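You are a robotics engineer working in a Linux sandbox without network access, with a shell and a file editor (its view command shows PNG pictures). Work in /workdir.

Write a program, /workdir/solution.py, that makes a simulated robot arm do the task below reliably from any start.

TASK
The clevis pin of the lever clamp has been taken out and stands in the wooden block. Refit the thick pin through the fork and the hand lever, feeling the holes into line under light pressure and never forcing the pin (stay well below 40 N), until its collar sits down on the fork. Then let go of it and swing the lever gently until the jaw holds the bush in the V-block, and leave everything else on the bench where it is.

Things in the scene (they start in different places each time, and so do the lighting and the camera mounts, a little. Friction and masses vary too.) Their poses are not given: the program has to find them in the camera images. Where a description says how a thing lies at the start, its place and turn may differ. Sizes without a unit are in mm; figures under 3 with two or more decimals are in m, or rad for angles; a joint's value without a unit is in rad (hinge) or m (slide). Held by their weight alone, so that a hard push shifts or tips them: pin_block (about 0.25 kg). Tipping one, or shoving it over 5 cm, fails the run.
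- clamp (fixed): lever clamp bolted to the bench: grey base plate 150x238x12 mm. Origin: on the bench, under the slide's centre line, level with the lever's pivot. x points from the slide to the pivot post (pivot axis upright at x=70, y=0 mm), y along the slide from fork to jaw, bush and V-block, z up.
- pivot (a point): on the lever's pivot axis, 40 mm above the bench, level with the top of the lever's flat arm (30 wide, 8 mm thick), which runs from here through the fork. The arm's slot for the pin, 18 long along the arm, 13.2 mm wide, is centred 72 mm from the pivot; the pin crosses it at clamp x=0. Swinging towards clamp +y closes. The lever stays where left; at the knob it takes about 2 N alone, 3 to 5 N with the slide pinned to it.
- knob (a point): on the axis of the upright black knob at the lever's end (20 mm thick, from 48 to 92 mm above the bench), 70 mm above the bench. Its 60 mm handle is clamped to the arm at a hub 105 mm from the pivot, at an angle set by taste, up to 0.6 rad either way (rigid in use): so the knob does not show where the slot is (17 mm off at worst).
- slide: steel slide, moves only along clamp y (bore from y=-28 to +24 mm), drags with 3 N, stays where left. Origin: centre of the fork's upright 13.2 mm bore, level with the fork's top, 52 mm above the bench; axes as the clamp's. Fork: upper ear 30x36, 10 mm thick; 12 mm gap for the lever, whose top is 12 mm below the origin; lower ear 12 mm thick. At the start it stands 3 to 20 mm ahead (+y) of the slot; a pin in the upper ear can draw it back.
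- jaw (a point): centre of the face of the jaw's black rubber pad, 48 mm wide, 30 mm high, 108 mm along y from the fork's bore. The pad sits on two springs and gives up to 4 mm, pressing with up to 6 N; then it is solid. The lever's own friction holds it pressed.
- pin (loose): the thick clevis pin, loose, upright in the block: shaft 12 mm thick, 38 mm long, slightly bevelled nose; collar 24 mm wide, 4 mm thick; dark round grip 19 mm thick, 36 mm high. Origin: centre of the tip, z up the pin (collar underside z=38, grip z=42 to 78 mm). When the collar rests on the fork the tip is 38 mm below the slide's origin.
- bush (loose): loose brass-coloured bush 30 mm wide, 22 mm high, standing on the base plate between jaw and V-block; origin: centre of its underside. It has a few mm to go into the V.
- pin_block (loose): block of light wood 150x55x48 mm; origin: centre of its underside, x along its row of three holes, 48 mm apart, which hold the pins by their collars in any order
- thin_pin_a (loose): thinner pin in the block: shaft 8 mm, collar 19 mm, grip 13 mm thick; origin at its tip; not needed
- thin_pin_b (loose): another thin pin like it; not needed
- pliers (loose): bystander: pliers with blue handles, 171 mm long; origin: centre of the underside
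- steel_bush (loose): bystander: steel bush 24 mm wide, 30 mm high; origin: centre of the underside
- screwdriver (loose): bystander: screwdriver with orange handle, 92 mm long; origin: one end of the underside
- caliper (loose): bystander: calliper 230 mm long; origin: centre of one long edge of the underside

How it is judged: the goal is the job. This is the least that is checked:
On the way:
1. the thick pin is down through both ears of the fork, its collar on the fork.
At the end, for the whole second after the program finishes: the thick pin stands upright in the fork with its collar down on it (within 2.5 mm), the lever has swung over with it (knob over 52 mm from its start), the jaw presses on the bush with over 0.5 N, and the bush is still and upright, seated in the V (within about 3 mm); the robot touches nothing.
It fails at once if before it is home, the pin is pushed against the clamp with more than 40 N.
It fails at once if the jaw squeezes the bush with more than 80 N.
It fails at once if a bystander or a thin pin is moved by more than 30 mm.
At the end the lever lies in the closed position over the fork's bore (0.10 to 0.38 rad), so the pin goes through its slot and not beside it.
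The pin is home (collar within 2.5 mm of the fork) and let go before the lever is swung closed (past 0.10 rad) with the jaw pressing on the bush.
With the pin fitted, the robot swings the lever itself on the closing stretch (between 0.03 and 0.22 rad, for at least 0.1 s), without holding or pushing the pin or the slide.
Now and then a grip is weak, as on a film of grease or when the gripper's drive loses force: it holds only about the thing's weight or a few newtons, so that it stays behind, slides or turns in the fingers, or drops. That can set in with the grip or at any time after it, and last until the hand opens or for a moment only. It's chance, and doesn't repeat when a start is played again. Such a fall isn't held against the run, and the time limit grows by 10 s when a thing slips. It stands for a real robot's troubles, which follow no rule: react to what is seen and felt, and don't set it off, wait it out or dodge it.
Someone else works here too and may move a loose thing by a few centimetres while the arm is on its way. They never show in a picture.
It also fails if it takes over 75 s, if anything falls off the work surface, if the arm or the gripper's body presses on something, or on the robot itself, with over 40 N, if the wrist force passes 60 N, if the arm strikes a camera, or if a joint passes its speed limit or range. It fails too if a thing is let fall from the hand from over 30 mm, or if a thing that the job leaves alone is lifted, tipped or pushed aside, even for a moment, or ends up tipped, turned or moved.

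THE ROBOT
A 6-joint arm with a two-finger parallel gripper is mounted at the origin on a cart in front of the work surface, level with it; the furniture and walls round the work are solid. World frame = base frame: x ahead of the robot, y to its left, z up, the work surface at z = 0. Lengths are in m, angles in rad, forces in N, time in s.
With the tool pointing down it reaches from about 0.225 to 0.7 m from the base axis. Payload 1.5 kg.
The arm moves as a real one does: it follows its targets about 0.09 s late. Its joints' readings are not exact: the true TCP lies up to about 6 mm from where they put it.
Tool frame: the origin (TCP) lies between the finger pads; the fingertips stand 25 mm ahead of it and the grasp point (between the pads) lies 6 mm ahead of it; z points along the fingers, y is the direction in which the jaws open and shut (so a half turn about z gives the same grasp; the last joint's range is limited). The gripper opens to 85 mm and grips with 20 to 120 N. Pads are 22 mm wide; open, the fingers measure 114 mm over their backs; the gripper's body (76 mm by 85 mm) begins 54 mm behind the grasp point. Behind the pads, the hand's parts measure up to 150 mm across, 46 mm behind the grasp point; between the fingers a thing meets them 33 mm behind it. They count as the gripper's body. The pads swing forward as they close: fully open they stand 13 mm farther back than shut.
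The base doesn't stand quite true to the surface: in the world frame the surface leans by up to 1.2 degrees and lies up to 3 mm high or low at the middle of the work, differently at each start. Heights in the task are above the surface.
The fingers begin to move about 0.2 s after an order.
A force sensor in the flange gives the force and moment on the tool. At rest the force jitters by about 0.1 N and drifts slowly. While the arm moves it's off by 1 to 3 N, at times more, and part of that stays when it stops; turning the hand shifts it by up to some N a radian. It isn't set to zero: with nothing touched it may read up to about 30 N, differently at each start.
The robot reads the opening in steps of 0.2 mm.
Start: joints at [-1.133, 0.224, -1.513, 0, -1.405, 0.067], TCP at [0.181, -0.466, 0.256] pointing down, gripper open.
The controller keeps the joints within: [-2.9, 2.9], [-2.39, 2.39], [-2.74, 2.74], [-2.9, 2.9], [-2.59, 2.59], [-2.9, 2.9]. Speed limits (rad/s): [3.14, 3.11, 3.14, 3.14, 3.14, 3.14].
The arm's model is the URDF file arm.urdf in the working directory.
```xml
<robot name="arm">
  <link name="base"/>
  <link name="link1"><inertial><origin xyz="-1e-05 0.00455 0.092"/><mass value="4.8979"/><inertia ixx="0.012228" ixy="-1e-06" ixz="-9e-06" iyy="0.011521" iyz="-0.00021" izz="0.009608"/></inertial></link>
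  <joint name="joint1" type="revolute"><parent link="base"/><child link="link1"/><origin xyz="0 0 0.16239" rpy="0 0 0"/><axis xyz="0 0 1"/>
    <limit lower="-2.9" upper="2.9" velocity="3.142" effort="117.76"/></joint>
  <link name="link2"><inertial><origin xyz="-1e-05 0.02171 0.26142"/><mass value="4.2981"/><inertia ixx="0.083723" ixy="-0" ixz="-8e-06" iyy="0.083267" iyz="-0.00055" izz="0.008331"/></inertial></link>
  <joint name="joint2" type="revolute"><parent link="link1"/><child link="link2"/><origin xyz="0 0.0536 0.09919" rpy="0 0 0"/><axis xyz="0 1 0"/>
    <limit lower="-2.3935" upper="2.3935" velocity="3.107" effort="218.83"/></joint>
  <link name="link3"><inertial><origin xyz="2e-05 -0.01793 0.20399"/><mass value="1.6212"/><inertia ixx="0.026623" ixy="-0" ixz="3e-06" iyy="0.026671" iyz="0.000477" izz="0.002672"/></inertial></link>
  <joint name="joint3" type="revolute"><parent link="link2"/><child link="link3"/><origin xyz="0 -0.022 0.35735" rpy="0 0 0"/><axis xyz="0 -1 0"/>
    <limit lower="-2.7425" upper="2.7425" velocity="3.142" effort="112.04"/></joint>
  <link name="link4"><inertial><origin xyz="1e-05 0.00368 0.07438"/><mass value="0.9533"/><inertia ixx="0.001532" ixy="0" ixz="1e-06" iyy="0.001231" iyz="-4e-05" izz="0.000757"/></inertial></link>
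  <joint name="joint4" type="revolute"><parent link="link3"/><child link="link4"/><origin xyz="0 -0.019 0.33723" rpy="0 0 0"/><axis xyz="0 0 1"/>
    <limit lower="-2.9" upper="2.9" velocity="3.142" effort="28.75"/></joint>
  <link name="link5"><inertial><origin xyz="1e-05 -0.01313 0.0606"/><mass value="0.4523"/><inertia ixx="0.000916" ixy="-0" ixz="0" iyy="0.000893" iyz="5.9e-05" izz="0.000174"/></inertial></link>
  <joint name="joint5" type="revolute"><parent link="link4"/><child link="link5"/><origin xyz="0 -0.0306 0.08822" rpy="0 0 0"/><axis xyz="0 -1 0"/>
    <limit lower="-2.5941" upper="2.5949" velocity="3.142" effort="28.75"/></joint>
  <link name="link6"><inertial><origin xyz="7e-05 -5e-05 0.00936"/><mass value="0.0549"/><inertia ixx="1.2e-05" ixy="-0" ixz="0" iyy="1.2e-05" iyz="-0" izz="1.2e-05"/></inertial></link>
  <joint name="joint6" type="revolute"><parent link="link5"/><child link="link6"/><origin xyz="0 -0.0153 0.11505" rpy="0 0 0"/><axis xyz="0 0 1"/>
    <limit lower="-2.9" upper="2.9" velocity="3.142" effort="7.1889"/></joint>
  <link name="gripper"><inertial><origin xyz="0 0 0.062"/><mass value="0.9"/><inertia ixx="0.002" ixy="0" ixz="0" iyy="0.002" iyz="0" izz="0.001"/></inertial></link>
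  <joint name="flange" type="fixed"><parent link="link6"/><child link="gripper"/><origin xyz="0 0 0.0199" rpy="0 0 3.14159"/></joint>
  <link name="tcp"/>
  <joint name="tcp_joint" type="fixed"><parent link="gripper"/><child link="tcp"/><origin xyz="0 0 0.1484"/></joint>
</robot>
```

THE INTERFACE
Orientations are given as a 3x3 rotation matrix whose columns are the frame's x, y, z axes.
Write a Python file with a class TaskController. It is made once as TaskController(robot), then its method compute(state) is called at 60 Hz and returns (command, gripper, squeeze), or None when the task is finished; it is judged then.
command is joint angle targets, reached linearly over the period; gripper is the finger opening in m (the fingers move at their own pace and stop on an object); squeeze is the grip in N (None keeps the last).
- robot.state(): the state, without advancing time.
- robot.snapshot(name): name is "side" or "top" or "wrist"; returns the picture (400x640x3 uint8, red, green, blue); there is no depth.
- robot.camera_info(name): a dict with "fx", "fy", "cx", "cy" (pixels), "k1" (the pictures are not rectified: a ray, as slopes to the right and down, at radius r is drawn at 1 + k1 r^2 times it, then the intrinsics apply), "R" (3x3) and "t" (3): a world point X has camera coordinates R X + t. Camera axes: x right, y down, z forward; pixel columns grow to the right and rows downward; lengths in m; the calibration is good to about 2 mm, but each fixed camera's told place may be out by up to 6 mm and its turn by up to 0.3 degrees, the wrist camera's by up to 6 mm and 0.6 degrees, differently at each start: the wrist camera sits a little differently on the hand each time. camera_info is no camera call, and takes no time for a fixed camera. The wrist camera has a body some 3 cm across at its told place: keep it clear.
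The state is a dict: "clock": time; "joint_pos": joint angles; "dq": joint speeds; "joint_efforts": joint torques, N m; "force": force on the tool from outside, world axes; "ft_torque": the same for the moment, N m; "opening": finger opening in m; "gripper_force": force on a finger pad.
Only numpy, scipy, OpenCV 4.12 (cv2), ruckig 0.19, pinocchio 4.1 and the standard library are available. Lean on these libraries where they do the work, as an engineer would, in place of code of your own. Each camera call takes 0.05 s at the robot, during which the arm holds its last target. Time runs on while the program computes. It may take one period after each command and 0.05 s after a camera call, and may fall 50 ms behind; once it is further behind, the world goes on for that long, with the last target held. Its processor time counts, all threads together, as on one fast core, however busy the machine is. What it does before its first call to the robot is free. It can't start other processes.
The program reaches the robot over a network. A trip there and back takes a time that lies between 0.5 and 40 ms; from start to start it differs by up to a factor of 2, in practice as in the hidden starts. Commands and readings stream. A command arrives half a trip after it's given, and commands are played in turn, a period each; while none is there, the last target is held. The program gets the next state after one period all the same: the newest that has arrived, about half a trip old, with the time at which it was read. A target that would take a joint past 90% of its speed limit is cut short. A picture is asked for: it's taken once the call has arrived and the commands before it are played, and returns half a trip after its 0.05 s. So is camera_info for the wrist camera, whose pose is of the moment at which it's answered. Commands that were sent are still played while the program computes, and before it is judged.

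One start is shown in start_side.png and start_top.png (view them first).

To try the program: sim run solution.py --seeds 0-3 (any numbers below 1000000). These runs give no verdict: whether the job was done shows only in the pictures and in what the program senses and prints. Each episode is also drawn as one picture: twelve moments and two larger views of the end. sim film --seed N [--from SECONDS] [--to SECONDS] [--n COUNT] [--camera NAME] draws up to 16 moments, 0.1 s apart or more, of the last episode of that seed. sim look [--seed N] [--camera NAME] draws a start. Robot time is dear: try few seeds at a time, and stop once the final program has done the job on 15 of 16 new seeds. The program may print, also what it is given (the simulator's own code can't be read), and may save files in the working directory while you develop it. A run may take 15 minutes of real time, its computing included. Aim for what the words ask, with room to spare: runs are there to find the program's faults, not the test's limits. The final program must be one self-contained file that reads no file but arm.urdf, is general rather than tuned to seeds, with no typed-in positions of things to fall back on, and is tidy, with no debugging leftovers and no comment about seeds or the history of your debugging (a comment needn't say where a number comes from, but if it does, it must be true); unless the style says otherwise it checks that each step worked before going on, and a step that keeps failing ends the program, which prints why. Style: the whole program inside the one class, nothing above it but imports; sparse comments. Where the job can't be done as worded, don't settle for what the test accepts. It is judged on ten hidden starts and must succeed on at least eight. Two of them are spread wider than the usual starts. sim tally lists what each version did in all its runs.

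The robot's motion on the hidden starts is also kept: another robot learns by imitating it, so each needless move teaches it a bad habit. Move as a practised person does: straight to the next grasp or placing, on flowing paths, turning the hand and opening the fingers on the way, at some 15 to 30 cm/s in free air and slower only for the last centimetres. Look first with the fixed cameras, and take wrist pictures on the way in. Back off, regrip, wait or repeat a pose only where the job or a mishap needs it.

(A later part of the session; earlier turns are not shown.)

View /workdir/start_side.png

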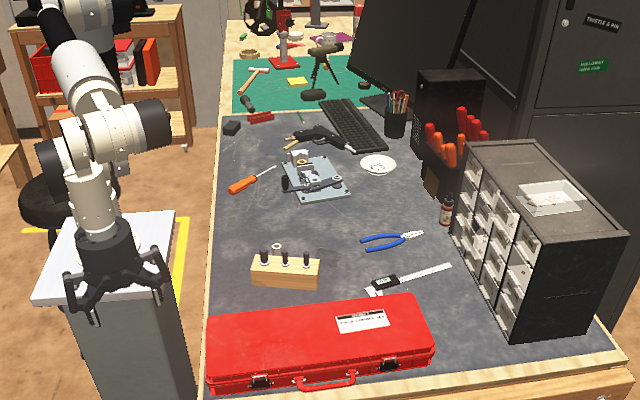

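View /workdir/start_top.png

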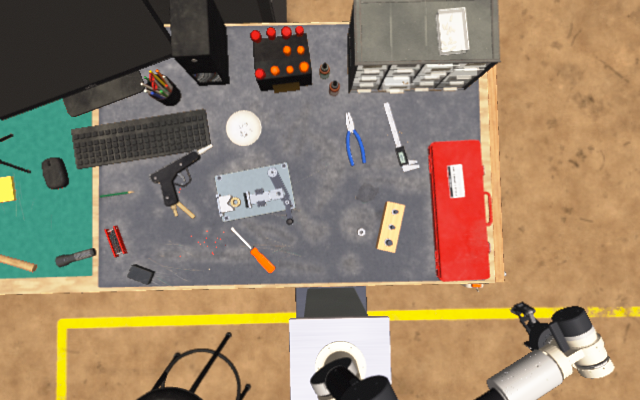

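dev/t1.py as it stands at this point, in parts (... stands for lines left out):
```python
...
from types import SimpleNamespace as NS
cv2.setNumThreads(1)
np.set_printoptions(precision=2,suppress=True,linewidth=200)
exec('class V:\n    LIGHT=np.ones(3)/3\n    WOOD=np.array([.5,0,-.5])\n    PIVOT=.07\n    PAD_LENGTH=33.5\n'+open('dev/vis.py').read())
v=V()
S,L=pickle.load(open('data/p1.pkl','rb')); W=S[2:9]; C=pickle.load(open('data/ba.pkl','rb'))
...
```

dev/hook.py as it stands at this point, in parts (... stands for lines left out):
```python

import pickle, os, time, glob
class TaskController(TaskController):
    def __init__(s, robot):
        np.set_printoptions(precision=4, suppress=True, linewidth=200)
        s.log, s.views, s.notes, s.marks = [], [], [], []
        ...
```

```bash
cd /workdir; sed -i 's/self.cylinder(9.9, 56, 88, dark/self.cylinder(9.9, 56, 86.3, dark/' dev/vis.py
cat > dev/head.py <<'E'
from collections import Counter
from itertools import product
from types import SimpleNamespace

import cv2
import numpy as np
import pinocchio as pin
import ruckig
from scipy.interpolate import CubicHermiteSpline


class TaskController:
    """Refits the clevis pin of a lever clamp and closes the clamp on its bush."""

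    DT = 1 / 60
    EXPOSURE = 0.05
    STICTION = np.array([3.2, 3.5, 4.0, 3.7, 3.7, 1.4]) * 1e-3   # joint friction over servo stiffness
    INERTIA = np.array([2.0, 2.3, 1.7, 0.5, 0.5, 0.0]) * 1e-3    # joint inertia over servo stiffness

    PIVOT = 0.070
    FORK_TOP, LEVER_TOP, HOME = 0.052, 0.040, 0.014              # heights of the pin's tip
    SEAT = 0.1365            # clamp y of the bush in the V
    CLOSED = 0.265           # lever angle at which the jaw's pad turns solid

    OPEN, SQUEEZE = 0.038, 60.0
    GRIP_HEIGHT = 0.070      # of the TCP above the pin's tip
    CARRY_HEIGHT = 0.105     # of the pin's tip above the bench
    LEAN = 0.45              # of the hand when it picks up a lying pin
    DOWN = np.diag([1.0, -1.0, -1.0, 1.0])
    LYING = np.array([[0, 0, 1, -0.04], [0, -1, 0, 0], [1, 0, 0, 0], [0, 0, 0, 1.0]])

    LIGHT, WOOD, YELLOW = np.ones(3) / 3, np.array([0.5, 0.0, -0.5]), np.array([0.0, 1.0, -1.0])
    BLOCK_PATTERN = [(-75, 75, -27, 27, 1), (-57, -39, -9, 9, 0), (-9, 9, -9, 9, 0), (39, 57, -9, 9, 0)]
    CLAMP_PATTERN = [(-75, 75, -119, 119, 1), (-62, 40, -98, -68, -0.2), (34, 62, -83, -55, 2),
                     (-37, -7, -92, 20, 2.2), (-49, -33, -29, -3, -0.2), (-11, 5, -29, -3, -0.2),
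                     (-46, 2, 26, 33, -0.5), (-46, 2, 75, 112, 2.5)]
    PLATE_CENTRE = np.array([0.022, 0.069])

    def __init__(self, robot):
        cv2.setNumThreads(1)
        self.robot = robot
        self.model = pin.buildModelFromUrdf("arm.urdf")
        self.data = self.model.createData()
        self.tcp = self.model.getFrameId("tcp")
        self.planner = ruckig.Ruckig(6, self.DT)
        self.plan, self.output = ruckig.InputParameter(6), ruckig.OutputParameter(6)
        self.plan.synchronization = ruckig.Synchronization.Phase
        self.plan.max_jerk = [10.0] * 3 + [50.0] * 3
        self.rate, self.sliding, self.absorbed, self.lead = np.zeros((4, 6))
        self.bias, self.readings = np.zeros(3), []
        self.sense(robot.state())
        self.tare()
        self.q, self.rest, self.opening = np.array(self.state["joint_pos"]), self.hand, self.OPEN
        self.plan.current_position = self.coordinates(self.hand)

        self.cameras, self.mount, self.overview = {}, None, None
        self.clamp = self.slide = self.lever = self.handle = self.knob = None
        self.block = self.hole = self.stored = self.lying = self.held = None
        self.sideways = self.lifted = False
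        self.script = self.job()

    def compute(self, state):
        self.sense(state)
        try:
            next(self.script)
        except StopIteration:
            return None
        except RuntimeError as reason:
            print("Stopped:", reason)
            return None
        return self.q + self.lead, self.opening, self.SQUEEZE

E
cat > dev/steps.py <<'E'
    # ------------------------------------------- the job; each step gives the next

    def job(self):
        self.survey()
        self.calibrate()
        step, tries = self.take_from_block, Counter()
        while step:
            print("STEP", step.__name__, self.state["clock"])  #DEV
            tries[step] += 1
            if tries[step] > 4:
                raise RuntimeError(f"step '{step.__name__}' keeps failing")
            step = yield from step()

    def take_from_block(self):
        yield from self.open_fingers()
        yield from self.rise(0.13)
        yield from self.travel(self.block @ self.pose(-0.045, 0, 0.185) @ self.DOWN)
        if not self.see_block(search=True):
            return self.find_fallen if self.lifted else self.take_from_block
        yield from self.travel(self.stored @ self.pose(z=self.GRIP_HEIGHT + 0.045) @ self.DOWN)
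        if not self.see_block(search=False):
            return self.take_from_block
        self.tare()
        around = self.stored @ self.pose(z=self.GRIP_HEIGHT) @ self.DOWN
        if not ((yield from self.move(around, 0.15, limit=9, accel=0.7)) and (yield from self.grasp(self.stored))):
            return self.take_from_block
        if self.slide is None:
            self.clamp[2, 3] = self.block[2, 3]
        if not (yield from self.move(around @ self.pose(z=0.008 - self.CARRY_HEIGHT), 0.2, 0.04, accel=0.7)):
            return self.after_mishap()
        return self.carry

    def carry(self):
        y = -0.015 if self.slide is None else self.slide
        if not ((yield from self.move(self.over(-0.003, y, self.CARRY_HEIGHT), blend=0.035))
                and (yield from self.move(self.over(-0.003, y, self.FORK_TOP + 0.038)))):
            return self.after_mishap()
        if not self.see_pin_and_clamp():
            return self.carry
        return self.insert if (yield from self.enter()) else self.after_mishap()

    def insert(self):
        if not (yield from self.seat()):
            return self.after_mishap()
        print(f"Pin home at {self.state['clock']:.1f} s")
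        yield from self.open_fingers()
        return self.swing

    def swing(self):
        """Push the knob round with the inside of a finger until the jaw is solid."""
        radius, angle = self.knob_polar()
        middle = angle - self.lever + 0.05

        # The hand keeps its heading, so that the force sensor keeps its zero; the knob rolls along the pad.
        def at_knob(turned, height):
            knob = self.pose(self.PIVOT - radius * np.cos(turned), radius * np.sin(turned), height, -middle)
            return self.clamp @ knob @ self.pose(0.010 * (middle - turned), 0.004) @ self.DOWN

        yield from self.rise(0.132)
        yield from self.travel(at_knob(angle, 0.132))
        if not self.see_clamp(self.picture("wrist"), self.fitted_pin(), knob=True):
            return self.swing
        radius, angle = self.knob_polar()
        offset = angle - self.lever + 0.008 / radius
        if not (yield from self.move(at_knob(angle, 0.087), 0.15, 0.001, limit=10, accel=0.8)):
            return self.swing
        self.tare()
        speed = 0.0
        while angle - offset < self.CLOSED + 0.15:
            here = at_knob(angle, 0.087)[:3, 3]
            tangent = (at_knob(angle + 0.001, 0.087)[:3, 3] - here) / (0.001 * radius)
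            if -self.force @ tangent > 11:
                break
            speed = min(speed + 0.3 * self.DT, np.clip(2.5 * radius * (self.CLOSED + offset - angle), 0.012, 0.09))
            yield from self.glide(speed * tangent + 5 * (here - self.plan.current_position[:3]))
            angle += speed * self.DT / radius
        print("swung", self.state["clock"], angle - offset, self.force)  #DEV
        self.lever = min(angle - offset - 0.015, self.CLOSED)
        self.slide = self.slot()
        yield from self.move(at_knob(angle - 0.04, 0.090), 0.1, 0.003, limit=40, accel=0.8)
        yield from self.travel(at_knob(angle - 0.055, 0.15), 0.2)
        return None if self.bush_is_held() else self.swing

    # ---------------------------------------------------------- steps after a mishap

    def after_mishap(self):
        if not self.pin_lost():
            return self.back_off
        print(f"The pin slipped out at {self.state['clock']:.1f} s")
        if self.slide is not None and np.linalg.norm(self.tip()[:2] - (0, self.slide)) < 0.025:
            if self.tip()[2] < self.FORK_TOP - 0.004:
                self.slide = self.tip()[1]
            return self.take_from_fork
        if np.linalg.norm(self.hand[:2, 3] - self.stored[:2, 3]) < 0.09:
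            return self.take_from_block
        return self.find_fallen

    def back_off(self):
        print(f"Unexpected touch at {self.state['clock']:.1f} s")
        yield from self.move(self.pose(z=0.03) @ self.planned(), 0.1, limit=45)
        if self.pin_lost():
            return self.after_mishap()
        if self.sideways:
            return self.stand_in_fork
        self.see_held_pin(self.picture("wrist"))
        return self.carry

    def take_from_fork(self):
        yield from self.open_fingers()
        yield from self.rise(0.15)
        yield from self.travel(self.clamp @ self.pose(-0.015, self.slide, 0.165) @ self.DOWN)
        standing = self.see_pin_in_fork()
        if standing is None:
            return self.find_fallen
        if (np.linalg.inv(self.clamp) @ standing)[2, 3] < self.HOME + 0.0025:
            return self.swing
        around = standing @ self.pose(z=self.GRIP_HEIGHT + 0.001) @ self.DOWN
        yield from self.travel(around @ self.pose(z=-0.04), 0.2, 0.008)
        if not ((yield from self.move(around, 0.1, limit=8, accel=0.7)) and (yield from self.grasp(standing))):
            return self.take_from_fork
        self.see_pin_and_clamp()
        yield from self.move(self.over(0, self.slide, self.tip()[2] + 0.003), 0.03, spin=0.3)
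        yield from self.wait(0.15)
        self.bias[2] += self.force[2]
        return self.insert

    def find_fallen(self):
        """Clear the top camera's view, then look with the wrist camera at whatever is new."""
        yield from self.open_fingers()
        yield from self.rise(0.17)
        yield from self.travel(self.rest)
        for spot in self.new_things()[:3]:
            yield from self.travel(self.pose(spot[0] - 0.06, spot[1], self.block[2, 3] + 0.15) @ self.DOWN)
            if self.spot_lying_pin(spot):
                return self.take_fallen
        print("No fallen pin to be seen; trying the block")
        return self.take_from_block

    def take_fallen(self):
        """Pick the lying pin up leaning, so that it can be turned upright; without room for that, move it first."""
        lean = self.LEAN if self.has_room(self.across(self.LEAN)) else 0.0
        if not self.has_room(self.across(lean)):
            raise RuntimeError("the dropped pin lies where the hand cannot get at it")
        yield from self.travel(self.across(lean) @ self.pose(z=-0.115), 0.25)
        if not self.see_lying_pin():
            return self.find_fallen
        around = self.across(lean)
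        yield from self.travel(around @ self.pose(z=-0.055), 0.15, 0.01)
        if not ((yield from self.move(around @ self.pose(z=-0.015), 0.04, 0.003, limit=6))
                and (yield from self.move(around, 0.015, limit=4))):
            yield from self.move(self.pose(z=0.002) @ self.hand, 0.02, limit=45)
        if not (yield from self.grasp(self.lying @ self.LYING)):
            return self.find_fallen
        if not (yield from self.rise(0.16, blend=0.0)):
            return self.after_mishap()
        self.see_held_pin(self.picture("wrist"))
        return self.stand_in_fork if lean else self.lay_on_plate

    def lay_on_plate(self):
        """Put the pin down on the bare part of the base plate, where there is room to lean the hand."""
        lying = self.clamp @ self.pose(0.062, 0.115, 0.024, -np.pi / 2) @ self.pitch(0.07)
        goal = lying @ self.LYING @ self.pose(yaw=np.pi) @ np.linalg.inv(self.held)
        if not (yield from self.move(self.pose(z=0.11) @ goal, 0.25, 0.02)):
            return self.after_mishap()
        if (yield from self.move(self.pose(z=0.012) @ goal, 0.15, 0.003, limit=8)):
            yield from self.move(self.pose(z=-0.008) @ goal, 0.012, limit=4)
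        spot = self.apply(self.hand @ self.held, (0, 0, 0.04))[:2]
        yield from self.open_fingers()
        yield from self.rise(0.11)
        yield from self.travel(self.pose(*spot, self.block[2, 3] + 0.15, self.heading(lying)) @ self.pose(-0.06) @ self.DOWN)
        return self.take_fallen if self.spot_lying_pin(spot) else self.find_fallen

    def stand_in_fork(self):
        """Turn the pin upright and stand it in the upper ear, to be gripped afresh from above."""
        if self.slide is None:
            if not (yield from self.move(self.clamp @ self.pose(-0.03, -0.015, 0.17) @ self.DOWN, 0.25)):
                return self.after_mishap()
            view = self.picture("wrist")
            if not self.see_clamp(view, view.hand @ self.held):
                return self.stand_in_fork
        if not ((yield from self.move(self.over(-0.075, self.slide + 0.09, 0.13), 0.2, 0.02))
                and (yield from self.move(self.over(-0.075, self.slide + 0.09, 0.07), 0.15))):
            return self.after_mishap()
        yield from self.wait(0.15)
        view = self.picture("wrist")
        if not self.see_clamp(view, view.hand @ self.held, search=True):
            return self.stand_in_fork
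        if not ((yield from self.move(self.over(0, self.slide, 0.07), 0.15, 0.008)) and (yield from self.enter())):
            return self.after_mishap()
        yield from self.lower(self.LEVER_TOP - 0.002, 0.01, 4)
        yield from self.open_fingers()
        yield from self.travel(self.planned() @ self.pose(0.01, 0, -0.05), 0.15, 0.015)
        return self.take_from_fork

E
python3 - <<'E'
import sys,re;sys.path.insert(0,'dev')
from sub import *
J='dev/job.py';s=open(J).read()
def cut(a,b):
    i=s.index(a);return s[i:s.index(b,i)]
spot=cut("    def spot_lying_pin","    def across");room=cut("    def across","    def take_fallen");polar=cut("    def fitted_pin","    def swing");motion=cut("    def planned","    def over")
between(J,"    # ------------------------------------------------- steps",None,"")
sub(J,motion,"","    def see_lying_pin(",spot+"    def see_lying_pin(",
"    # --------------------------------------------------------- feeling the pin in\n\n",room+"    # ------------------------------------------------------ feeling the pin in\n\n",
"    def slot(self):\n        return self.PIVOT * np.tan(self.lever)\n\n","",
"    def note(self, *a):\n        pass\n\n","")
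open('dev/motion.py','a').write(motion)
sub('dev/vis.py',"    # ------------------------------------------------------------------ vision","    def slot(self):\n        \"\"\"Clamp y at which the lever's slot crosses the slide's path.\"\"\"\n        return self.PIVOT * np.tan(self.lever)\n\n"+polar+"    # ------------------------------------------------------------------ vision",
"-self.PAD_LENGTH","-37.5")
between(J,"    def survey","    def see_block",'''    def survey(self):
        """Clamp, knob and block from the top camera."""
        view = self.overview = self.picture("top")
        found = []
        for name, colour, height, pattern, least, edges in (
                ("clamp", self.LIGHT, 0.02, self.CLAMP_PATTERN, 0.4, self.rectangle(-75, 75, -119, 119, 10, self.LIGHT, 10)),
                ("pin block", self.YELLOW, 0.048, self.BLOCK_PATTERN, 0.6, self.rectangle(-75, 75, -27.5, 27.5, 48, self.WOOD, 6))):
            rough, score = self.match(view, colour, height, pattern, (0.26, -0.40), (0.72, 0.40),
                                      np.radians(range(-90, 91, 10)), 0.006)
            if score < least:
                raise RuntimeError(f"the top camera does not show the {name}")
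            place = lambda x: rough @ self.pose(x[0], x[1], 0, x[2])
            x, _ = self.fit(view, [edges], lambda x: [view.from_world @ place(x)], np.zeros(3), [0.01, 0.01, 0.1], (4, 2, 2))
            found.append(place(x))
        self.clamp, self.block = found[0] @ self.pose(*-self.PLATE_CENTRE), found[1]
        radius, angle = np.meshgrid(np.arange(0.154, 0.170, 0.001), np.arange(-0.75, 0.4, 0.005))
        spots = np.dstack([self.PIVOT - radius * np.cos(angle), radius * np.sin(angle), np.full_like(angle, 0.075)])
        uv = self.pixels(view, self.apply(view.from_world @ self.clamp, spots))
        self.knob = spots.reshape(-1, 3)[self.sample(cv2.GaussianBlur(view.image, (0, 0), 2), uv).sum(2).argmin()]

''')
between(J,"    def see_bush","    # ---------------------------------------------------------------- gripping",'''    def bush_is_held(self):
        """Whether the bush is seen in the V with the jaw's pad pressed in against it."""
        view = self.picture("wrist")
        if not self.see_clamp(view, self.fitted_pin()):
            return False
        origin = view.from_world @ self.clamp @ self.pose(y=self.SEAT)
        rings = [np.vstack([self.arc(14.9, 34, self.WOOD), self.arc(8, 34, -self.WOOD)])]
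        frames = lambda x: [origin @ self.pose(*x)]
        x, (share,) = self.fit(view, rings, frames, np.zeros(2), [0.004] * 2, (8, 3, 2))
        self.note("bush", view, rings, frames(x), x, share)
        off, pressed = np.hypot(*x), self.slide + 0.108 - (self.SEAT + x[1] - 0.015)
        held = share > 0.3 and off < 0.003 and pressed > 0.0015
        print(f"{'Done' if held else 'Not closed'}: lever at {self.lever:.2f} rad, "
              f"bush {off * 1000:.1f} mm from its seat, pad pressed in {pressed * 1000:.1f} mm")
        return held

''')
between(J,"    def enter",None,'''    def enter(self):
        """Get the tip into the upper ear, trying round the seen place if it lands on the rim. False if the pin is lost."""
        ring = [(0.0018 * np.cos(a), 0.0018 * np.sin(a)) for a in np.radians([0, 120, 240, 60, 180, 300])]
        depth = 0.008 if self.sideways else 0.005
        for dx, dy in [(0, 0), (0, 0), *ring]:
            clear = yield from self.move(self.over(0, self.slide, self.FORK_TOP + 0.008), 0.12,
                                         limit=10 + np.linalg.norm(self.force), accel=0.7)
            if self.pin_lost():
                return False
            if not self.sideways:
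                self.see_pin_and_clamp()
            if clear and self.tip()[2] > self.FORK_TOP + 0.002:
                self.tare()
                yield from self.move(self.over(dx, self.slide + dy, self.FORK_TOP + 0.001), 0.025, 0.002, limit=8)
                if (yield from self.lower(self.FORK_TOP - depth, 0.014)):
                    return True
                print("rim", self.state["clock"], self.tip(), self.force)  #DEV
        raise RuntimeError("the pin does not find the fork's bore")

    def seat(self):
        """From the upper ear down until the collar is felt and seen on the fork. False if the pin is lost."""
        for _ in range(5):
            going = self.tip()[2] < self.LEVER_TOP - 0.003 or (yield from self.line_up())
            for floor, speed, push in ((0.028, 0.015, 8), (self.HOME + 0.005, 0.018, 7), (self.HOME - 0.008, 0.008, 6)):
                going = going and (yield from self.lower(floor, speed, push))
            yield from self.halt()
            self.slide = self.tip()[1]
            print("stop", self.state["clock"], self.tip(), self.force)  #DEV
            if self.pin_lost():
                return False
            self.see_pin_and_clamp()
            if not going and abs(self.tip()[2] - self.HOME) < 0.004:
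                return True
            if self.tip()[2] < self.FORK_TOP - 0.006:
                yield from self.move(self.over(0, self.slide, self.tip()[2] + 0.003), 0.02, limit=40)
            elif not (yield from self.enter()):
                return False
        raise RuntimeError("the pin will not go through the fork under light pressure")
''')
sub(J,"self.hole, self.pin, self.block","self.hole, self.stored, self.block","self.slide or 0","self.slide",
"    def see_lying_pin(self, lying):","    def see_lying_pin(self):","""x towards its head). None if it is not seen.""","""x towards its head). False if it is not seen.""",
"place = lambda x: lying @","place = lambda x: self.lying @",
"        return place(x) if shares[0] + 2 * shares[1] > 1.0 else None","        self.lying = place(x)\n        return shares[0] + 2 * shares[1] > 1.0",
"(np.abs(y) < 0.06) & (z < -0.015)","(np.abs(y) < np.minimum(0.025 - z, 0.07)) & (z < -0.01)",
"np.arange(-0.3, 0.3, 0.01))","np.arange(-0.5, 0.5, 0.01))")
s=open('dev/motion.py').read().replace('pickup','accel').replace('self.step','self.output');open('dev/motion.py','w').write(s)
sub('dev/hook.py',"    def __init__(s, robot):","    def __init__(s, robot):")
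sub('dev/drop.py',"s.pin[","s.stored[")
E
cat > dev/build.sh <<'E'
cat dev/head.py dev/steps.py dev/motion.py dev/job.py > dev/full.py; echo >> dev/full.py; cat dev/vis.py >> dev/full.py
grep -v '#DEV\|self.note(' dev/full.py | sed -e :a -e '/^\n*$/{$d;N;ba' -e '}' > solution.py
E
echo 'sh dev/build.sh; cat dev/full.py dev/hook.py > dev/run.py; sim run dev/run.py --seeds $1' > dev/go.sh
echo 'sh dev/build.sh; (cat dev/full.py dev/hook.py dev/drop.py; echo "MODE='"'"'$2'"'"'") > dev/rundrop.py; sim run dev/rundrop.py --seeds $1' > dev/godrop.sh
sh dev/build.sh; sed -n '245,760p' solution.py; awk 'length>120{print NR": "length}' solution.py | tr '\n' ' '
```

```text
        if self.slide is None:
            if not (yield from self.move(self.clamp @ self.pose(-0.03, -0.015, 0.17) @ self.DOWN, 0.25)):
                return self.after_mishap()
            view = self.picture("wrist")
            if not self.see_clamp(view, view.hand @ self.held):
                return self.stand_in_fork
        if not ((yield from self.move(self.over(-0.075, self.slide + 0.09, 0.13), 0.2, 0.02))
                and (yield from self.move(self.over(-0.075, self.slide + 0.09, 0.07), 0.15))):
            return self.after_mishap()
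        yield from self.wait(0.15)
        view = self.picture("wrist")
        if not self.see_clamp(view, view.hand @ self.held, search=True):
            return self.stand_in_fork
        if not ((yield from self.move(self.over(0, self.slide, 0.07), 0.15, 0.008)) and (yield from self.enter())):
            return self.after_mishap()
        yield from self.lower(self.LEVER_TOP - 0.002, 0.01, 4)
        yield from self.open_fingers()
        yield from self.travel(self.planned() @ self.pose(0.01, 0, -0.05), 0.15, 0.015)
        return self.take_from_fork

    # ------------------------------------------------------------------ motion

    def forward(self, q):
        pin.framesForwardKinematics(self.model, self.data, np.asarray(q))
        return self.data.oMf[self.tcp].homogeneous

    def coordinates(self, hand):
        """A hand pose as x, y, z, heading and lean about world x and y."""
        axis = np.cross([0, 0, -1], hand[:3, 2])
        lean = axis / (np.linalg.norm(axis) + 1e-12) * np.arccos(min(1.0, -hand[2, 2]))
        return np.r_[hand[:3, 3], self.heading(pin.exp3(-lean) @ hand[:3, :3]), lean[:2]]

    def hand_at(self, c):
        return self.nudge([*c[:3], c[4], c[5], 0]) @ self.pose(yaw=c[3]) @ self.DOWN

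    def inverse(self, goal, q, rounds=3):
        for _ in range(rounds):
            hand = self.forward(q)
            error = np.r_[goal[:3, 3] - hand[:3, 3], pin.log3(goal[:3, :3] @ hand[:3, :3].T)]
            J = pin.computeFrameJacobian(self.model, self.data, q, self.tcp, pin.LOCAL_WORLD_ALIGNED)
            q = q + np.clip(J.T @ np.linalg.solve(J @ J.T + 1e-5 * np.eye(6), error), -0.3, 0.3)
        return q

    def sense(self, state):
        self.state = state
        self.hand = self.forward(state["joint_pos"])
        self.readings = self.readings[-5:] + [np.array(state["force"])]
        self.force = np.mean(self.readings[-2:], axis=0) - self.bias

    def tare(self):
        self.bias, self.force = np.mean(self.readings, axis=0), np.zeros(3)

    def advance(self):
        """One period along the plan; True once it has arrived."""
        result = self.planner.update(self.plan, self.output)
        self.output.pass_to_input(self.plan)
        q = self.inverse(self.hand_at(self.output.new_position), self.q)
        if np.any(np.abs(q) > self.model.upperPositionLimit - 0.03) or np.abs(q - self.q).max() > 2.8 * self.DT:
            raise RuntimeError("the path leaves the arm's range")
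        self.feed_forward((q - self.q) / self.DT)
        self.q = q
        return result == ruckig.Result.Finished

    def feed_forward(self, rate):
        """Lead each joint by its friction and inertia, less what the servo's integrator has taken over.

        That integrator works only while the arm is slow and touches nothing.
        """
        self.sliding += (np.sign(rate) - self.sliding) * np.minimum(1, np.abs(rate) * self.DT / 4e-4)
        friction = self.STICTION * self.sliding - self.absorbed
        if np.abs(rate).max() < 0.3 and np.linalg.norm(self.force) < 4.5:
            self.absorbed += 4 * self.DT * self.lead
        self.lead += 0.35 * (friction + self.INERTIA * (rate - self.rate) / self.DT - self.lead)
        self.rate = rate

    def move(self, goal, speed=0.3, blend=0.0, limit=25.0, accel=1.2, spin=1.2):
        """Head for goal and hand over within blend of it. False if a force above limit or a lost pin stops it."""
        target = self.coordinates(goal)
        way = np.abs(target - self.plan.current_position)[:3]
        self.plan.control_interface = ruckig.ControlInterface.Position
        self.plan.target_position, self.plan.target_velocity = target, np.zeros(6)
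        self.plan.max_velocity = [*(speed * np.maximum(way / (np.linalg.norm(way) + 1e-9), 0.4)), spin, 0.6 * spin, 0.6 * spin]
        self.plan.max_acceleration = [accel] * 3 + [6.0] * 3
        while True:
            self.bias = self.bias + self.force * self.DT / 0.35   # the sensor's offset shifts as the hand turns
            arrived = self.advance()
            yield
            if np.linalg.norm(self.force) > limit or self.pin_lost():
                yield from self.halt()
                return False
            if arrived or np.linalg.norm((target - self.plan.current_position)[:3]) < blend:
                return True

    def glide(self, velocity):
        self.plan.control_interface = ruckig.ControlInterface.Velocity
        self.plan.max_acceleration = [1.5] * 3 + [6.0] * 3
        self.plan.target_velocity = [*velocity, 0.0, 0.0, 0.0]
        reached = self.advance()
        yield
        return reached

    def halt(self):
        while not (yield from self.glide(np.zeros(3))):
            pass

    def wait(self, seconds):
        for _ in range(round(seconds / self.DT)):
            yield from self.glide(np.zeros(3))

    def planned(self):
        return self.hand_at(self.plan.current_position)

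    def rise(self, height, blend=0.03):
        """Straight up until the TCP is that high above the bench."""
        goal = self.planned()
        if goal[2, 3] > self.block[2, 3] + height - blend:
            return True
        goal[2, 3] = self.block[2, 3] + height
        return (yield from self.move(goal, 0.25, blend, limit=40))

    def travel(self, goal, speed=0.3, blend=0.0):
        """A move through free air with an empty hand."""
        if not (yield from self.move(goal, speed, blend)):
            raise RuntimeError("the hand ran into something")

    # ----------------------------------------------------------------- looking

    def picture(self, name):
        before = self.robot.state()
        image = self.robot.snapshot(name).astype(np.float32)
        after = self.robot.state()
        if name not in self.cameras:
            self.cameras[name] = self.robot.camera_info(name)
        info = self.cameras[name]
        grey = cv2.GaussianBlur(cv2.cvtColor(image, cv2.COLOR_RGB2GRAY), (0, 0), 1.3)
        view = SimpleNamespace(
            image=image, opening=after["opening"], clear=np.zeros(grey.shape, np.uint8),
            slopes=np.dstack([cv2.Sobel(grey, -1, 1, 0, scale=1 / 8), cv2.Sobel(grey, -1, 0, 1, scale=1 / 8)]),
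            k1=info["k1"], focal=np.array([info["fx"], info["fy"]]), centre=np.array([info["cx"], info["cy"]]),
            from_world=pin.SE3(np.array(info["R"]), np.array(info["t"])).homogeneous)
        view.clear[4:-4, 4:-4] = 1
        if name == "wrist":
            span = max(after["clock"] - before["clock"], self.EXPOSURE)
            path = CubicHermiteSpline([-span, 0], [before["joint_pos"], after["joint_pos"]], [before["dq"], after["dq"]])
            view.hand = self.forward(path(-self.EXPOSURE))
            if self.mount is None:
                self.mount = view.from_world @ view.hand
            view.from_world = self.mount @ np.linalg.inv(view.hand)
            self.mask_gripper(view)
        return view

    def pad_frames(self, opening):
        ahead = 0.025 - 0.0572 + np.sqrt(0.0575 ** 2 - (opening / 2 - 0.0055) ** 2)
        return [self.pose(0, side * opening / 2, ahead) for side in (1, -1)]

    def mask_gripper(self, view):
        for side, pad in zip((1, -1), self.pad_frames(view.opening)):
            shape = np.array([(11, -1, 2), (11, 14, 2), (11, 20, -33), (11, 44, -36), (11, 110, -80),
                              (-30, -1, -40), (-12, -1, 2)]) * (1e-3, side * 1e-3, 1e-3)
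            cv2.fillPoly(view.clear, [self.pixels(view, self.apply(self.mount @ pad, shape)).astype(np.int32)], 0)
        view.clear[-30:] = 0

    def calibrate(self):
        """Find where the wrist camera really sits from its view of the finger pads."""
        view = self.picture("wrist")
        bodies = [self.pad_edges(side) for side in (1, -1)]
        frames = lambda x: [self.mount @ self.nudge(x) @ pad for pad in self.pad_frames(view.opening)]
        span = np.linspace(-0.009, 0.009, 21)
        x = self.sweep(view, bodies, frames, np.zeros(6), {0: span, 1: span, 2: span[::2]})
        x, shares = self.fit(view, bodies, frames, x, [0.004, 0.004, 0.004, 0.004, 0.001, 0.004], (4, 2, 2), np.zeros(6))
        if min(shares) < 0.5:
            raise RuntimeError("the wrist camera does not show the finger pads where they should be")
        self.mount = self.mount @ self.nudge(x)

    def survey(self):
        """Clamp, knob and block from the top camera."""
        view = self.overview = self.picture("top")
        found = []
        for name, colour, height, pattern, least, edges in (
                ("clamp", self.LIGHT, 0.02, self.CLAMP_PATTERN, 0.4, self.rectangle(-75, 75, -119, 119, 10, self.LIGHT, 10)),
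                ("pin block", self.YELLOW, 0.048, self.BLOCK_PATTERN, 0.6, self.rectangle(-75, 75, -27.5, 27.5, 48, self.WOOD, 6))):
            rough, score = self.match(view, colour, height, pattern, (0.26, -0.40), (0.72, 0.40),
                                      np.radians(range(-90, 91, 10)), 0.006)
            if score < least:
                raise RuntimeError(f"the top camera does not show the {name}")
            place = lambda x: rough @ self.pose(x[0], x[1], 0, x[2])
            x, _ = self.fit(view, [edges], lambda x: [view.from_world @ place(x)], np.zeros(3), [0.01, 0.01, 0.1], (4, 2, 2))
            found.append(place(x))
        self.clamp, self.block = found[0] @ self.pose(*-self.PLATE_CENTRE), found[1]
        radius, angle = np.meshgrid(np.arange(0.154, 0.170, 0.001), np.arange(-0.75, 0.4, 0.005))
        spots = np.dstack([self.PIVOT - radius * np.cos(angle), radius * np.sin(angle), np.full_like(angle, 0.075)])
        uv = self.pixels(view, self.apply(view.from_world @ self.clamp, spots))
        self.knob = spots.reshape(-1, 3)[self.sample(cv2.GaussianBlur(view.image, (0, 0), 2), uv).sum(2).argmin()]

    def see_block(self, search):
        """Update the block's pose and find the thick pin in it. False if they are not seen."""
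        view = self.picture("wrist")
        top = self.rectangle(-75, 75, -27.5, 27.5, 48, self.WOOD, 4)
        if search:
            centre, height = self.block[:2, 3], self.block[2, 3]
            yaws = self.heading(self.block) + np.radians(range(-30, 31, 6))
            rough, _ = self.match(view, self.YELLOW, height + 0.048, self.BLOCK_PATTERN, centre - 0.08, centre + 0.08, yaws, 0.003)
            rough[2, 3] = height
            origin = view.from_world @ rough
            x, (share,) = self.fit(view, [self.in_sight(view, top, origin)], lambda x: [origin @ self.nudge(x)],
                                   np.zeros(6), [0.004, 0.004, 0.006, 0.01, 0.01, 0.05], (12, 5, 2))
            if share < 0.55:
                return False
            self.block = rough @ self.nudge(x)
        origin = view.from_world @ self.block
        sigma = [0.002, 0.002, 0.002, 0.008, 0.008, 0.01, 0.0015, 0.0015]
        found = []
        for hole in (-0.048, 0, 0.048) if search else (self.hole,):
            place = lambda x: [self.nudge(x), self.nudge(x) @ self.pose(hole + x[6], x[7], 0.010)]
            frames = lambda x: [origin @ T for T in place(x)]
            now = frames(np.zeros(8))
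            bodies = [self.in_sight(view, e, T) for e, T in zip((top, self.stored_pin_edges(self.eye(now[1]))), now)]
            x, shares = self.fit(view, bodies, frames, np.zeros(8), sigma, (4, 2) if search else (6, 3, 2))
            found.append((min(shares), hole, place(x)))
        share, hole, (block, stored) = max(found, key=lambda f: f[0])
        if share < 0.6:
            return False
        self.hole, self.stored, self.block = hole, self.block @ stored, self.block @ block
        return True

    def see_held_pin(self, view):
        """Update how the pin sits in the fingers, if it is seen there."""
        centre = self.held @ self.pose(z=0.058)
        place = lambda x: centre @ self.nudge([*x[:3], 0, x[3], 0]) @ self.pose(z=-0.058)
        frames = lambda x: [self.mount @ place(x)] * 2

        def edges(x):
            frame = frames(x)[0]
            if self.sideways:
                return [self.in_sight(view, e, frame) for e in self.whole_pin_edges(self.eye(frame))]
            return self.held_pin_edges(self.eye(frame))

        x, bodies = np.zeros(4), edges(np.zeros(4))
        sigma = [0.0015, 0.0003, 0.001, 0.03] if self.sideways else [0.0003, 0.0003, 0.0008, 0.005]
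        x, shares = self.fit(view, bodies, frames, x, sigma, (2, 2))
        if shares[0] < 0.8:
            slid = np.arange(-0.004, 0.0041, 0.001) if self.sideways else np.arange(-0.032, 0.012, 0.001)
            x = self.sweep(view, bodies, frames, np.zeros(4), {0: [-0.002, 0, 0.002], 2: slid, 3: np.linspace(-0.3, 0.3, 21)})
            bodies = edges(x)
            x, shares = self.fit(view, bodies, frames, x, [0.001, 0.0005, 0.003, 0.03])
        if shares[0] > 0.6:
            self.held = place(x)

    def see_clamp(self, view, pin_pose, search=False, knob=False):
        """Update the clamp's pose and its joints, leaving out what the pin hides. False if they are not seen."""
        first = self.slide is None
        origin = view.from_world @ self.clamp
        to_pin = np.linalg.inv(view.from_world @ pin_pose)
        frames = lambda x: self.clamp_frames(origin @ self.nudge(x), *x[6:])

        def visible(x):
            now = frames(x)
            parts = self.clamp_edges(self.eye(now[2]), self.eye(now[3]))[:4 if knob else 3]
            parts = [e[~self.behind_pin(self.apply(to_pin @ T, e[:, :3]), to_pin[:3, 3])] for e, T in zip(parts, now)]
            return [self.in_sight(view, e, T) for e, T in zip(parts, now)]

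        x = np.r_[np.zeros(6), (-0.01, -0.25, 0) if first else (self.slide, self.lever, self.handle)]
        if first or search:
            span = np.linspace(-0.024, 0.024, 25)
            x = self.sweep(view, visible(x)[:1], frames, x, {0: span, 1: span, 2: [-0.005, 0, 0.005], 5: [-0.015, 0, 0.015]})
            x, _ = self.fit(view, visible(x)[:1], frames, x, [0.004] * 3 + [0.015] * 3 + [1e-3] * 3, (5, 2))
        spans = (np.arange(-0.02, 0.035, 0.0005) if first else np.arange(-0.005, 0.005, 0.0005),
                 np.arange(-0.3, 0.3, 0.004), np.arange(-0.5, 0.5, 0.01))
        for k, part in enumerate(visible(x)[1:], 1):
            x = self.sweep(view, [part], lambda x: frames(x)[k:], x, {5 + k: spans[k - 1]})
        bodies = visible(x)
        x, shares = self.fit(view, bodies, frames, x, [0.002] * 3 + [0.002 if knob else 0.008] * 3 + [0.002, 0.03, 0.06], (4, 2, 2))
        if min(shares) < 0.4:
            return False
        self.clamp = self.clamp @ self.nudge(x)
        self.slide, self.lever, self.handle = x[6:]
        if first:
            seen = self.apply(np.linalg.inv(self.clamp_frames(np.eye(4), *x[6:])[2]), self.knob)
            self.handle = np.arctan2(seen[1], -seen[0] - 0.105)
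        return True

    def see_pin_and_clamp(self):
        view = self.picture("wrist")
        self.see_held_pin(view)
        return self.see_clamp(view, view.hand @ self.held)

    def see_pin_in_fork(self):
        """The pose of a pin that stands free in the fork's bore, or None."""
        view = self.picture("wrist")
        if not self.see_clamp(view, self.clamp @ self.pose(0, self.slide, self.LEVER_TOP)):
            return None
        ear = self.clamp @ self.pose(0, self.slide, 0.047)
        place = lambda x: ear @ self.nudge([x[3], x[4], 0, x[1], x[2], 0]) @ self.pose(z=x[0] - 0.047)
        frames = lambda x: [view.from_world @ place(x)]
        leans, found = np.linspace(-0.27, 0.27, 28), []
        for z in (self.HOME, 0.030, self.LEVER_TOP):
            x = np.r_[z, np.zeros(4)]
            for offsets in ({1: leans, 2: leans}, {1: leans / 6, 2: leans / 6}):
                bodies = [self.grip_edges(self.eye(frames(x)[0]))]
                x = self.sweep(view, bodies, frames, x, offsets)
            x, (share,) = self.fit(view, bodies, frames, x, [0.001, 0.03, 0.03, 0.0005, 0.0005], (3, 2))
            if np.hypot(x[1], x[2]) < (0.3 if z == self.LEVER_TOP else 0.09):
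                found.append((share, z, place(x)))
        share, _, pose = max(found, key=lambda f: f[:2], default=(0, 0, None))
        return pose if share > 0.55 else None

    def spot_lying_pin(self, spot):
        """Search the wrist picture for the pin's outline round that spot, at any heading and height."""
        view = self.picture("wrist")
        half = [(2, 11.6), (-2, 11.6), (-2, 5.6), (-40, 5.6)]
        steel = self.outline(half + [(x, -y) for x, y in half[::-1]] + half[:1], 0, self.LIGHT)
        grip = self.outline([(8, -9.3), (38, -9.3), (38, 9.3), (8, 9.3)], 0, self.LIGHT)
        bodies = [steel, grip, self.inverted(grip)]
        frames = lambda x: [view.from_world @ self.pose(*x)] * 3
        span, found = np.linspace(-0.024, 0.024, 31), []
        for height, yaw in product((0.012, 0.042), np.radians(range(-180, 180, 5))):
            x = np.r_[spot, self.block[2, 3] + height, yaw]
            found.append(self.best_offset(view, bodies, frames, x, {0: span, 1: span}))
        fits = [self.fit(view, bodies, frames, x, [0.002, 0.002, 0.01, 0.05], (3, 2, 2))
                for _, x in sorted(found, key=lambda f: -f[0])[:5]]
        x, shares = max(fits, key=lambda f: sum(f[1]))
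        self.lying = self.pose(*x) @ self.pitch(0.06)
        return sum(shares) > 0.9

    def see_lying_pin(self):
        """Refine the frame of a lying pin (origin in its collar, x towards its head). False if it is not seen."""
        view = self.picture("wrist")
        place = lambda x: self.lying @ self.nudge([*x[:3], 0, *x[3:]])
        frames = lambda x: [view.from_world @ place(x) @ self.LYING] * 2
        edges = lambda x: [self.in_sight(view, e, frames(x)[0]) for e in self.whole_pin_edges(self.eye(frames(x)[0]))]
        x = np.zeros(5)
        x = self.sweep(view, edges(x), frames, x, {1: np.linspace(-0.003, 0.003, 5), 2: np.linspace(-0.014, 0.014, 15),
                                                    3: np.linspace(-0.4, 0.2, 9), 4: np.linspace(-0.1, 0.1, 7)})
        bodies = edges(x)
        x, shares = self.fit(view, bodies, frames, x, [0.001, 0.002, 0.004, 0.06, 0.05], (4, 2, 2), x * (0, 1, 1, 0.5, 1))
        self.lying = place(x)
        return shares[0] + 2 * shares[1] > 1.0

    def new_things(self):
        """Where the top camera shows something that was not there at the start, largest first."""
        low, high, step = np.array([0.24, -0.40]), np.array([0.72, 0.45]), 0.003
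        views = self.overview, self.picture("top")
        before, after = (self.plan_view(v, self.LIGHT, 0.012, low, high, step) for v in views)
        wood = np.any([self.plan_view(v, self.YELLOW, 0.012, low, high, step) > 40 for v in views], axis=0)
        changed = np.abs(after * np.median(before) / np.median(after) - before) > 18
        changed &= cv2.morphologyEx(wood.astype(np.uint8), cv2.MORPH_CLOSE, np.ones((11, 11))) == 0
        changed = cv2.morphologyEx(changed.astype(np.uint8), cv2.MORPH_OPEN, np.ones((2, 2)), anchor=(0, 0))
        _, _, stats, centres = cv2.connectedComponentsWithStats(cv2.morphologyEx(changed, cv2.MORPH_CLOSE, np.ones((5, 5))))
        return [low + step * centres[k, ::-1] for k in np.argsort(-stats[:, 4])[1:] if stats[k, 4] > 15]

    def bush_is_held(self):
        """Whether the bush is seen in the V with the jaw's pad pressed in against it."""
        view = self.picture("wrist")
        if not self.see_clamp(view, self.fitted_pin()):
            return False
        origin = view.from_world @ self.clamp @ self.pose(y=self.SEAT)
        rings = [np.vstack([self.arc(14.9, 34, self.WOOD), self.arc(8, 34, -self.WOOD)])]
        frames = lambda x: [origin @ self.pose(*x)]
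        x, (share,) = self.fit(view, rings, frames, np.zeros(2), [0.004] * 2, (8, 3, 2))
        off, pressed = np.hypot(*x), self.slide + 0.108 - (self.SEAT + x[1] - 0.015)
        held = share > 0.3 and off < 0.003 and pressed > 0.0015
        print(f"{'Done' if held else 'Not closed'}: lever at {self.lever:.2f} rad, "
              f"bush {off * 1000:.1f} mm from its seat, pad pressed in {pressed * 1000:.1f} mm")
        return held

    # ---------------------------------------------------------------- gripping

    def pin_lost(self):
        return self.held is not None and self.state["opening"] < 0.014

    def tip(self):
        """The held pin's tip in the clamp's frame."""
        return (np.linalg.inv(self.clamp) @ self.hand @ self.held)[:3, 3]

    def open_fingers(self):
        self.held, self.opening = None, self.OPEN
        deadline = self.state["clock"] + 1.0
        while self.state["opening"] < 0.026 and self.state["clock"] < deadline:
            yield from self.wait(self.DT)

    def grasp(self, pin_pose):
        """Close on the grip of the pin at pin_pose, again if the hold feels weak. True if it is held."""
        for _ in range(3):
            self.opening, openings = 0.0, []
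            while len(openings) < 60 and not (len(openings) > 4 and openings[-1] < 0.022 and np.ptp(openings[-4:]) < 0.0003):
                yield from self.wait(self.DT)
                openings.append(self.state["opening"])
            if not 0.015 < self.state["opening"] < 0.022:
                return False
            if self.state["gripper_force"] > self.SQUEEZE / 3:
                seen = np.linalg.inv(self.hand) @ pin_pose
                centre = self.apply(seen, (0, 0, 0.058)) * (1, 0, 1)
                lean = np.arctan2(-seen[0, 2], -seen[2, 2])
                self.held = self.pose(*centre) @ self.pitch(lean) @ self.DOWN @ self.pose(z=-0.058)
                self.sideways, self.lifted = abs(lean) > 0.6, True
                return True
            yield from self.open_fingers()
        return False

    def over(self, x, y, z):
        """The hand pose that puts the pin upright with its tip there in the clamp's frame."""
        return self.clamp @ self.pose(x, y, z, -1.3 if self.sideways else 0) @ np.linalg.inv(self.held)

    def across(self, lean):
        """The hand pose that holds the lying pin's grip at the fingertips, leaning towards its head."""
        grip = self.apply(self.lying, (0.021, 0, 0))
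        azimuth = np.arctan2(grip[1], grip[0])
        turn = (self.heading(self.lying) - azimuth + np.pi) % (2 * np.pi) - np.pi
        ahead = 0.0185 + 0.0045 * np.sin(lean)
        return self.pose(*grip, azimuth + np.clip(turn, -2.65, 2.65)) @ self.pitch(lean) @ self.pose(z=ahead) @ self.DOWN

    def has_room(self, hand):
        """Whether the gripper's body and the wrist camera stay clear of the clamp and the block."""
        tall = [self.apply(self.block, list(product(np.linspace(-0.075, 0.075, 9), (-0.028, 0, 0.028), [0.048]))),
                self.apply(self.block, list(product((-0.054, -0.042, -0.006, 0.006, 0.042, 0.054), (-0.006, 0.006), [0.088]))),
                self.apply(self.clamp, list(product((-0.035, 0, 0.025), (-0.04, -0.015, 0.01, 0.145, 0.18), [0.053]))),
                self.apply(self.clamp, self.knob * (1, 1, 0) + list(product((-0.01, 0.01), (-0.01, 0.01), (0.06, 0.092))))]
        x, y, z = self.apply(np.linalg.inv(hand), np.vstack(tall)).T
        body = (np.abs(x) < 0.043) & (np.abs(y) < 0.048) & (z < -0.043)
        links = (np.abs(x) < 0.022) & (np.abs(y) < np.minimum(0.025 - z, 0.07)) & (z < -0.01)
        camera = (np.abs(x - 0.06) < 0.04) & (np.abs(y) < 0.03) & (z < -0.09)
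        return not np.any(body | links | camera)

    # ------------------------------------------------------ feeling the pin in

    def feel(self, down, push, along=None):
        """One period of lowering the pin with at most push N, giving way sideways unless drawing along y."""
        R = self.clamp[:3, :3]
        force = R.T @ self.force
        velocity = np.clip(0.0007 * (force - np.clip(force, -1, 1)), -0.004, 0.004)
        if along is not None:
            velocity[1] = along * np.clip((14 + np.sign(along) * force[1]) / 5, 0, 1)
        velocity[2] = -down * np.clip(1.3 * (1 - force[2] / push), 0, 1) + 0.001 * np.clip(force[2] - push - 8, 0, 8)
        yield from self.glide(R @ velocity)

    def lower(self, floor, speed, push=6.0):
        """Lower the tip to floor. False if something holds it up first."""
        pressed = 0.0
        deadline = self.state["clock"] + 2 + 3 * abs(self.tip()[2] - floor) / speed
        while self.tip()[2] > floor:
            pressed = pressed + self.DT if self.force[2] > 0.75 * push else 0.0
            if pressed > 0.15 or self.pin_lost() or self.state["clock"] > deadline:
                yield from self.halt()
                return False
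            yield from self.feel(speed, push)
        return True

    def line_up(self):
        """Draw the slide along with the pin until the pin, pressing lightly on the lever, sinks into its slot."""
        way = 1 if self.slot() > self.slide + 0.001 else -1
        left = lambda: way * (self.slot() - self.tip()[1])
        deadline = self.state["clock"] + 6
        while self.tip()[2] > self.LEVER_TOP - 0.003:
            if left() < -0.003 or self.pin_lost() or self.state["clock"] > deadline:
                yield from self.halt()
                return False
            height = self.tip()[2] - self.LEVER_TOP
            if left() > 0.0035:
                down, along = np.clip(4 * (height - 0.002), 0, 0.02), min(0.03, 3 * left() - 0.003)
            elif self.force[2] > 2.0:
                down, along = 0.007, 0.005
            else:
                down, along = 0.008, np.clip(2 * left(), 0, 0.002)
            yield from self.feel(down, 4.0, way * along)
        return True

    def enter(self):
        """Get the tip into the upper ear, trying round the seen place if it lands on the rim. False if the pin is lost."""
        ring = [(0.0018 * np.cos(a), 0.0018 * np.sin(a)) for a in np.radians([0, 120, 240, 60, 180, 300])]
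        depth = 0.008 if self.sideways else 0.005
        for dx, dy in [(0, 0), (0, 0), *ring]:
            clear = yield from self.move(self.over(0, self.slide, self.FORK_TOP + 0.008), 0.12,
                                         limit=10 + np.linalg.norm(self.force), accel=0.7)
            if self.pin_lost():
                return False
            if not self.sideways:
                self.see_pin_and_clamp()
            if clear and self.tip()[2] > self.FORK_TOP + 0.002:
                self.tare()
                yield from self.move(self.over(dx, self.slide + dy, self.FORK_TOP + 0.001), 0.025, 0.002, limit=8)
                if (yield from self.lower(self.FORK_TOP - depth, 0.014)):
                    return True
        raise RuntimeError("the pin does not find the fork's bore")

    def seat(self):
        """From the upper ear down until the collar is felt and seen on the fork. False if the pin is lost."""
        for _ in range(5):
            going = self.tip()[2] < self.LEVER_TOP - 0.003 or (yield from self.line_up())
            for floor, speed, push in ((0.028, 0.015, 8), (self.HOME + 0.005, 0.018, 7), (self.HOME - 0.008, 0.008, 6)):
                going = going and (yield from self.lower(floor, speed, push))
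            yield from self.halt()
            self.slide = self.tip()[1]
            if self.pin_lost():
                return False
            self.see_pin_and_clamp()
            if not going and abs(self.tip()[2] - self.HOME) < 0.004:
                return True
            if self.tip()[2] < self.FORK_TOP - 0.006:
                yield from self.move(self.over(0, self.slide, self.tip()[2] + 0.003), 0.02, limit=40)
            elif not (yield from self.enter()):
                return False
        raise RuntimeError("the pin will not go through the fork under light pressure")

    # ---------------------------------------------------------------- geometry

    @staticmethod
    def pose(x=0.0, y=0.0, z=0.0, yaw=0.0):
        c, s = np.cos(yaw), np.sin(yaw)
        return np.array([[c, -s, 0, x], [s, c, 0, y], [0, 0, 1, z], [0, 0, 0, 1.0]])

    @staticmethod
    def nudge(v):
        """Transform from a shift v[:3] and a rotation vector v[3:6]."""
        return pin.SE3(pin.exp3(np.array(v[3:6], float)), np.array(v[:3], float)).homogeneous

    def pitch(self, angle):
240: 125 326: 127 388: 121 414: 121 424: 125 425: 132 431: 125 446: 131 487: 126 509: 125 516: 132 579: 122 592: 124 629: 125 654: 121 659: 127 661: 123 712: 123 844: 128 851: 132 852: 126 853: 136 863: 121 866: 122 945: 127 949: 127
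```

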